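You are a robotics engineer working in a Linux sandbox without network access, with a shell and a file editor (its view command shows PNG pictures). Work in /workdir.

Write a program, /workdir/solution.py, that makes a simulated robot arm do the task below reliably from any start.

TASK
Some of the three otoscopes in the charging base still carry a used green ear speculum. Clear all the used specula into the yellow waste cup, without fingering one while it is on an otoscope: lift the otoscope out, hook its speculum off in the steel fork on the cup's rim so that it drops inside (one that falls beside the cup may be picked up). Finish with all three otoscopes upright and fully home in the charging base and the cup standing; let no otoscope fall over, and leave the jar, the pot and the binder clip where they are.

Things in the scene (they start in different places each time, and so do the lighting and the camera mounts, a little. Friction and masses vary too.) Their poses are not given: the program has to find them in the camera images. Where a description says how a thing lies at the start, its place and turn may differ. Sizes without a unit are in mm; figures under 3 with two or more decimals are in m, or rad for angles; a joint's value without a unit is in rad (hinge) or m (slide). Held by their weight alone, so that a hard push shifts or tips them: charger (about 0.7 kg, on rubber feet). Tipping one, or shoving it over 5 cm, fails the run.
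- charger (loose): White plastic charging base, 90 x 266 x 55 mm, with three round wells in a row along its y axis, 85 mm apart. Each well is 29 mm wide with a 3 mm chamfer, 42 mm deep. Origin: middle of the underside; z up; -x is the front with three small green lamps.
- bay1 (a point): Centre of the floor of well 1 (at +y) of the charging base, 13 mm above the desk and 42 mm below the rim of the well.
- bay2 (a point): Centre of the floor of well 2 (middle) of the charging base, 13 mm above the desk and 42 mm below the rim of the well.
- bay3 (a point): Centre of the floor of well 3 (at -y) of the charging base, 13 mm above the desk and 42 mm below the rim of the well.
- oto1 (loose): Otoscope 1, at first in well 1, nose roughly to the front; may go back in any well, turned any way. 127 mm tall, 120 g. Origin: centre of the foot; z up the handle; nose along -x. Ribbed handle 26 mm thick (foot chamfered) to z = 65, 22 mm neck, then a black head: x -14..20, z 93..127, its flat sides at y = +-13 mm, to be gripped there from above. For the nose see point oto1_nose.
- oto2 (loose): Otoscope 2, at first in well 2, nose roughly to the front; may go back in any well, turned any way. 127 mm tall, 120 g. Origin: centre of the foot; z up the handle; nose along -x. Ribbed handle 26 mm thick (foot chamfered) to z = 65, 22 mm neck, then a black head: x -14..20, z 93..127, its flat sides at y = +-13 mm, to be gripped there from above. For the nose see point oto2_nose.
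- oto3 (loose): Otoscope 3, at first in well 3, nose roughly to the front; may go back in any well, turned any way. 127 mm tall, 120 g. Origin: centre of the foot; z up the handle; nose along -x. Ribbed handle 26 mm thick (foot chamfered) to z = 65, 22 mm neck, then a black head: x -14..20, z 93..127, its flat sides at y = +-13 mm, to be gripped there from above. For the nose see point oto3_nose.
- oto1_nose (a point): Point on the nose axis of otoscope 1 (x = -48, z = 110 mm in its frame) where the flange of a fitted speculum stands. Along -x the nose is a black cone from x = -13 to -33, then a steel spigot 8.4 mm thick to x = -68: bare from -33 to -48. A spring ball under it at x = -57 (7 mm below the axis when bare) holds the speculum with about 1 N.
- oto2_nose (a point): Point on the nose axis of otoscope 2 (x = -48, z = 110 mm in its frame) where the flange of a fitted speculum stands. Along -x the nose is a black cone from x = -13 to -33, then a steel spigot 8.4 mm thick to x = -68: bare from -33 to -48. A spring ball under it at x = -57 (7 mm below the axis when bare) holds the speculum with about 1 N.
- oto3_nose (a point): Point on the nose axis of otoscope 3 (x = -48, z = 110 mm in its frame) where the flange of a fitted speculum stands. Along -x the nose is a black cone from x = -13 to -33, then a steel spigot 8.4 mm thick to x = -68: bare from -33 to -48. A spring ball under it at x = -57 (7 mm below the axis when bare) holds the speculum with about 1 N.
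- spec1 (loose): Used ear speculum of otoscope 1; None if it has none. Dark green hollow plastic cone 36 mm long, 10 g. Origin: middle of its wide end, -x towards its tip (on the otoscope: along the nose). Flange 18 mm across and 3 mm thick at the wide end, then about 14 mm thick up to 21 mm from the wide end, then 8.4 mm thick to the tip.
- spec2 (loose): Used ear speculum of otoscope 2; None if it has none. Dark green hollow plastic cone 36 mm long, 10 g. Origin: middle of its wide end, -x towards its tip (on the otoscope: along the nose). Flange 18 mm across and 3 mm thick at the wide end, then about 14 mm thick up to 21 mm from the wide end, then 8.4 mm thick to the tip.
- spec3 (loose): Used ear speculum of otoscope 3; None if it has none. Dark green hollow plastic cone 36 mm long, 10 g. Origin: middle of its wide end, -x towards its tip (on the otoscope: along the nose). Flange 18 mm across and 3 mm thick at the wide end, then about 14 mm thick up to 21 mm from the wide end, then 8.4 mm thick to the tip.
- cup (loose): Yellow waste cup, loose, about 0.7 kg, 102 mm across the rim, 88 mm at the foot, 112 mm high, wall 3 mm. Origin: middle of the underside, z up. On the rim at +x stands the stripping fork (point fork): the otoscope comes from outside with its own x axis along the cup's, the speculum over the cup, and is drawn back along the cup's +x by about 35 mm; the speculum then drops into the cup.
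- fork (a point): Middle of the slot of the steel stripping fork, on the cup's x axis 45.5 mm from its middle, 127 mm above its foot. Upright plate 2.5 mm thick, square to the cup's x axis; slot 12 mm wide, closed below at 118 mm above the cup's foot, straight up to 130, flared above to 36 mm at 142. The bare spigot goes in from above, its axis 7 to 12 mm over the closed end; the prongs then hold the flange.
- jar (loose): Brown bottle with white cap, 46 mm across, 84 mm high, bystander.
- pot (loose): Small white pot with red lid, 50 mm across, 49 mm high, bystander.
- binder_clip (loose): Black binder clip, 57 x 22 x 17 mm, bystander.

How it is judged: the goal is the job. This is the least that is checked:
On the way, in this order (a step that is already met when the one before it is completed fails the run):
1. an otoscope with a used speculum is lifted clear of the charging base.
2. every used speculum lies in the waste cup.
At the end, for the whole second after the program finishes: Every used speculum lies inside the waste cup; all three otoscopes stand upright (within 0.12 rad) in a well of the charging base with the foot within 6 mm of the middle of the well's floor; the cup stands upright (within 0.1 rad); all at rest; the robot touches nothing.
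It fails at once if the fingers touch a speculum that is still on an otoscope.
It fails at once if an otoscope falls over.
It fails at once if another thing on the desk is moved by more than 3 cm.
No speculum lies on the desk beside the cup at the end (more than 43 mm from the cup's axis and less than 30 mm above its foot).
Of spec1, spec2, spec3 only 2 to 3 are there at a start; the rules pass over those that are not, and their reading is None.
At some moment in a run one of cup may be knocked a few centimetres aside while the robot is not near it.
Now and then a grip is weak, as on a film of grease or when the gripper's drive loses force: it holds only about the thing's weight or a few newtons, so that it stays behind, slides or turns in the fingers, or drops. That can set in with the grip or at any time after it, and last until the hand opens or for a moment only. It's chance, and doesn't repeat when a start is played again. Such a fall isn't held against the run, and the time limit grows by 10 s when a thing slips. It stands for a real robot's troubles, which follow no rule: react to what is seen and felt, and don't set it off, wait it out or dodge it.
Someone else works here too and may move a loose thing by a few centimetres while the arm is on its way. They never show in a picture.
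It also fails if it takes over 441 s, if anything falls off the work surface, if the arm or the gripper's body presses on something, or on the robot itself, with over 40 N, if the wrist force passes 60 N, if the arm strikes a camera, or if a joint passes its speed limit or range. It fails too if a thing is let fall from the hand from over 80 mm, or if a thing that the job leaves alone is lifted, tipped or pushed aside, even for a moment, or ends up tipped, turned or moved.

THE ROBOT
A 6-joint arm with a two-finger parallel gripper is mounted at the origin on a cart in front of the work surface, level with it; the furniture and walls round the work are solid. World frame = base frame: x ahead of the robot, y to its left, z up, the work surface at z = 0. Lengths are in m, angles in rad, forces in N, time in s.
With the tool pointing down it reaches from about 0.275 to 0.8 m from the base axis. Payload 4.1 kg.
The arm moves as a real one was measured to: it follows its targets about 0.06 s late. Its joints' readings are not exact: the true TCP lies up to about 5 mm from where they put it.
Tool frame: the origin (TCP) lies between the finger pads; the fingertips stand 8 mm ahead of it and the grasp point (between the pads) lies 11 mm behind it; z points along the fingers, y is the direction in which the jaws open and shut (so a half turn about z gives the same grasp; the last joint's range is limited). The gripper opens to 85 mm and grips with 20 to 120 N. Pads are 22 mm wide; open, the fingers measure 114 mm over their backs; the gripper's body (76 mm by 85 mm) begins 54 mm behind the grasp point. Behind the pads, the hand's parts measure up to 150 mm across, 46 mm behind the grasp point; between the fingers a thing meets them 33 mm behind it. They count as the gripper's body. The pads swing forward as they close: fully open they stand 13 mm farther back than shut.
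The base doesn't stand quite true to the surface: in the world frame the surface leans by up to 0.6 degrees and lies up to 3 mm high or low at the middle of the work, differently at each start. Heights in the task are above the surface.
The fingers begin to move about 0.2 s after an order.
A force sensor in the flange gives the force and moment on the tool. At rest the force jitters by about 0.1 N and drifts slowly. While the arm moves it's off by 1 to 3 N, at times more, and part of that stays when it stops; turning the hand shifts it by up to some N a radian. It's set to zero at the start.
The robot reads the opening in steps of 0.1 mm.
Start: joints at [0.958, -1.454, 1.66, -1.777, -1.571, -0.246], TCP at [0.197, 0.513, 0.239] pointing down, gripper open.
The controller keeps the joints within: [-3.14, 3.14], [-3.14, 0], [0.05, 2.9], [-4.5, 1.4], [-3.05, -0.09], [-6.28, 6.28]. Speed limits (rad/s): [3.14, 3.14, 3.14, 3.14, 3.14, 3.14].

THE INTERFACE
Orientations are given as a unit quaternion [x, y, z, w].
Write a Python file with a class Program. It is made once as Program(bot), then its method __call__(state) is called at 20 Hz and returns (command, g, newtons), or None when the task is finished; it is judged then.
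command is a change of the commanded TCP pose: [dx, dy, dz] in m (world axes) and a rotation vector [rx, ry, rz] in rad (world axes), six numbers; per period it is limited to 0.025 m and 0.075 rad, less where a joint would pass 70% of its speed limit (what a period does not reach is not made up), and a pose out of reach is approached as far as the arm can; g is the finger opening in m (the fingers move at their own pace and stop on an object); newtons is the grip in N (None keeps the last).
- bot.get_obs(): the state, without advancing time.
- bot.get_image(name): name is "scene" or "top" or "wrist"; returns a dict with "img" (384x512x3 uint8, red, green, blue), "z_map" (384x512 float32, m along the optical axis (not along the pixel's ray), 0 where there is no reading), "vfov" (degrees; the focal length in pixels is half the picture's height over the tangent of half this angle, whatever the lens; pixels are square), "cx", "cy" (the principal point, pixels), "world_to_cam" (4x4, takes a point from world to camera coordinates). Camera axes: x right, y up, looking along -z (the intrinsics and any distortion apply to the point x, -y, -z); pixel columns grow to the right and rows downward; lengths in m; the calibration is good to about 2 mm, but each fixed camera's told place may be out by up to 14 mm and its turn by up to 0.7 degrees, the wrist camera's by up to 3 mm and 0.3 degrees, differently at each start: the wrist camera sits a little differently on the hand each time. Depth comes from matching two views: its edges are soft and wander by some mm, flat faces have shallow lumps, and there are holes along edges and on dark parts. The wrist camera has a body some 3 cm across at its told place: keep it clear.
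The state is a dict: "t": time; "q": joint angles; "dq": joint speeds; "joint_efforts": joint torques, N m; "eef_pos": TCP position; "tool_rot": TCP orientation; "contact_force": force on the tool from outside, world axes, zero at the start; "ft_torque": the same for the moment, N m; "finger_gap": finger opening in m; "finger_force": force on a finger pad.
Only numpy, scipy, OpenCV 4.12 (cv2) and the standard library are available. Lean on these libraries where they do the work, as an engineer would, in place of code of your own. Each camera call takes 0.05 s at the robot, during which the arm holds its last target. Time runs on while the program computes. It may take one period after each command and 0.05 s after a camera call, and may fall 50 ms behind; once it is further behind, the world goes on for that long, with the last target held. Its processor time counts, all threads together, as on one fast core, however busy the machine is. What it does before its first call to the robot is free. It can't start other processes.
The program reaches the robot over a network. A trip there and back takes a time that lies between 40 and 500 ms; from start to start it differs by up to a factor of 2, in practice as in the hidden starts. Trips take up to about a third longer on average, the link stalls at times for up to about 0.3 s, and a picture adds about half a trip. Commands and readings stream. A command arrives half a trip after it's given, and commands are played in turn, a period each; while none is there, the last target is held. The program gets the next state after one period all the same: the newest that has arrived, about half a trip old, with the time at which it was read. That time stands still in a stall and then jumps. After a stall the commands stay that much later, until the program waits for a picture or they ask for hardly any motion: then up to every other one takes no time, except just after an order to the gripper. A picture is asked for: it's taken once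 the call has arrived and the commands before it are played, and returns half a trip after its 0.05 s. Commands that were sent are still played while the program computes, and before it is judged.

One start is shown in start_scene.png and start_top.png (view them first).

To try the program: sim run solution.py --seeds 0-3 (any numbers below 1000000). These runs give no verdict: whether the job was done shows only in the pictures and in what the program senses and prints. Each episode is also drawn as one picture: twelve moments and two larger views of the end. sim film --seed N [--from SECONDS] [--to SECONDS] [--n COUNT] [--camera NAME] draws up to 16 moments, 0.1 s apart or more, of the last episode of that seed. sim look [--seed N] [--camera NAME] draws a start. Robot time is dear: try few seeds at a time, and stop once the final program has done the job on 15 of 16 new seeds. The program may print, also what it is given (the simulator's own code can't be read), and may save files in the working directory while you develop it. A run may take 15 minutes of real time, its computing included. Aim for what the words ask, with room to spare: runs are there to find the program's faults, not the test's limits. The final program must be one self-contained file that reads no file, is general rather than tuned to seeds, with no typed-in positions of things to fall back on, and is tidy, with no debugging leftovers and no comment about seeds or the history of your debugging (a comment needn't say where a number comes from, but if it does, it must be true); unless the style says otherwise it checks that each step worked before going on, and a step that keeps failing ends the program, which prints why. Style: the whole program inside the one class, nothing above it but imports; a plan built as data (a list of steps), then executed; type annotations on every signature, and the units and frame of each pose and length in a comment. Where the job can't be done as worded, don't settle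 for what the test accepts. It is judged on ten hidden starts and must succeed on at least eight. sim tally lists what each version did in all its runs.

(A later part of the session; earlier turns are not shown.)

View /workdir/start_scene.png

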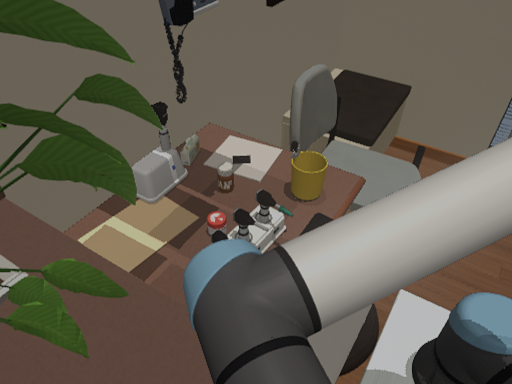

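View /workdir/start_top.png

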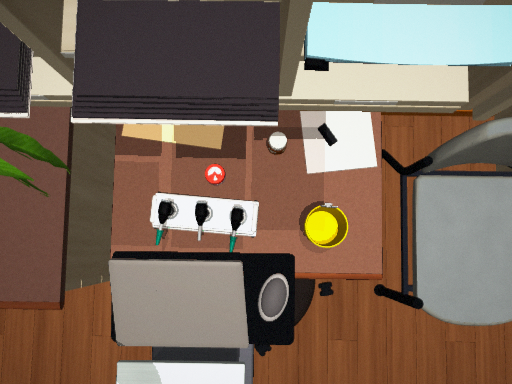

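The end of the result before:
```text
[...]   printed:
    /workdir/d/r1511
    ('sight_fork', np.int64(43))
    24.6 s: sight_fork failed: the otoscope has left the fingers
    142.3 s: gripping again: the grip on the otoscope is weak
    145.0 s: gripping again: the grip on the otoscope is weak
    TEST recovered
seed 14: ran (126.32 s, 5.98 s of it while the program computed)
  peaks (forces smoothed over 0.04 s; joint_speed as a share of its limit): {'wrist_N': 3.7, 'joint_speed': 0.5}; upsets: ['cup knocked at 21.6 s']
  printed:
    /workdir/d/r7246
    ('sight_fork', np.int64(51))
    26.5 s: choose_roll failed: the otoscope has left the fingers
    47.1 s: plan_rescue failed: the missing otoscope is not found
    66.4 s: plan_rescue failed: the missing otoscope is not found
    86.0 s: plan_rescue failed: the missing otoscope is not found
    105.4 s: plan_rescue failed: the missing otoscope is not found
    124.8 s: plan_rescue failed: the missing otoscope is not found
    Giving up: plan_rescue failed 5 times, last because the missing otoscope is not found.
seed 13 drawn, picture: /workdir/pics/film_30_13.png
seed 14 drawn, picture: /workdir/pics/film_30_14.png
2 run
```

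View /workdir/pics/film_30_14.png

```bash
cd /workdir; grep -E 'reach_well|well \[' d/r1751/txt; sed -n '/def find_fallen/,/around = /p' solution.py | head -5
```

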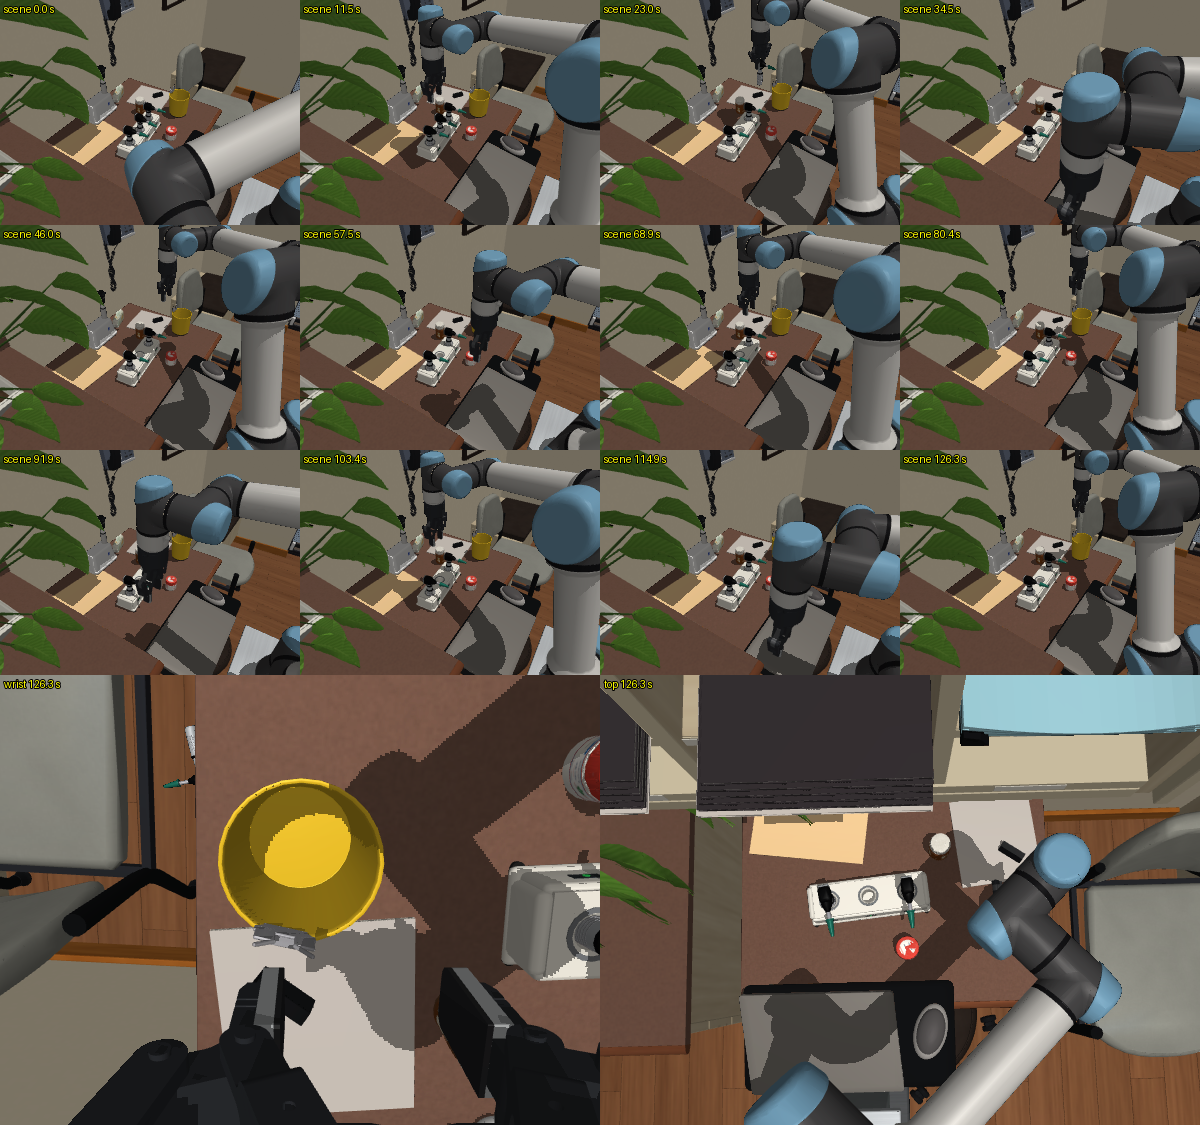

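```text
42.3 VIEW 13 reach_well gap 25.5 ff 44 lag 0.1 [ 5.1 -0.4 -0.4]
42.3     well [569.2 -25.8 123.9] [  0.2  -0.3 173.4]
44.9 VIEW 14 reach_well gap 25.5 ff 44 lag 0.1 [ 5.5 -0.2 -0.1]
44.9     well [569.7 -26.2 123.7] [  0.2  -0.3 173.4]
82.7 VIEW 27 reach_well gap 25.5 ff 43 lag 0.1 [ 6.3 -0.2 -1.5]
82.7     well [ 565.2 -110.8  124.1] [  0.2  -0.3 173.4]
85.2 VIEW 28 reach_well gap 25.5 ff 43 lag 0.1 [ 5.3  0.5 -0.8]
85.2     well [ 565.7 -110.5  123.9] [  0.2  -0.3 173.4]
    def find_fallen(self, view: SimpleNamespace, standing: list[np.ndarray]) -> np.ndarray | None:
        """The pose (world) of an otoscope lying anyhow, other than the standing ones (world).

        Dark spots are tried as its head: the handle and the nose are ridges that lead from there.
        """
```

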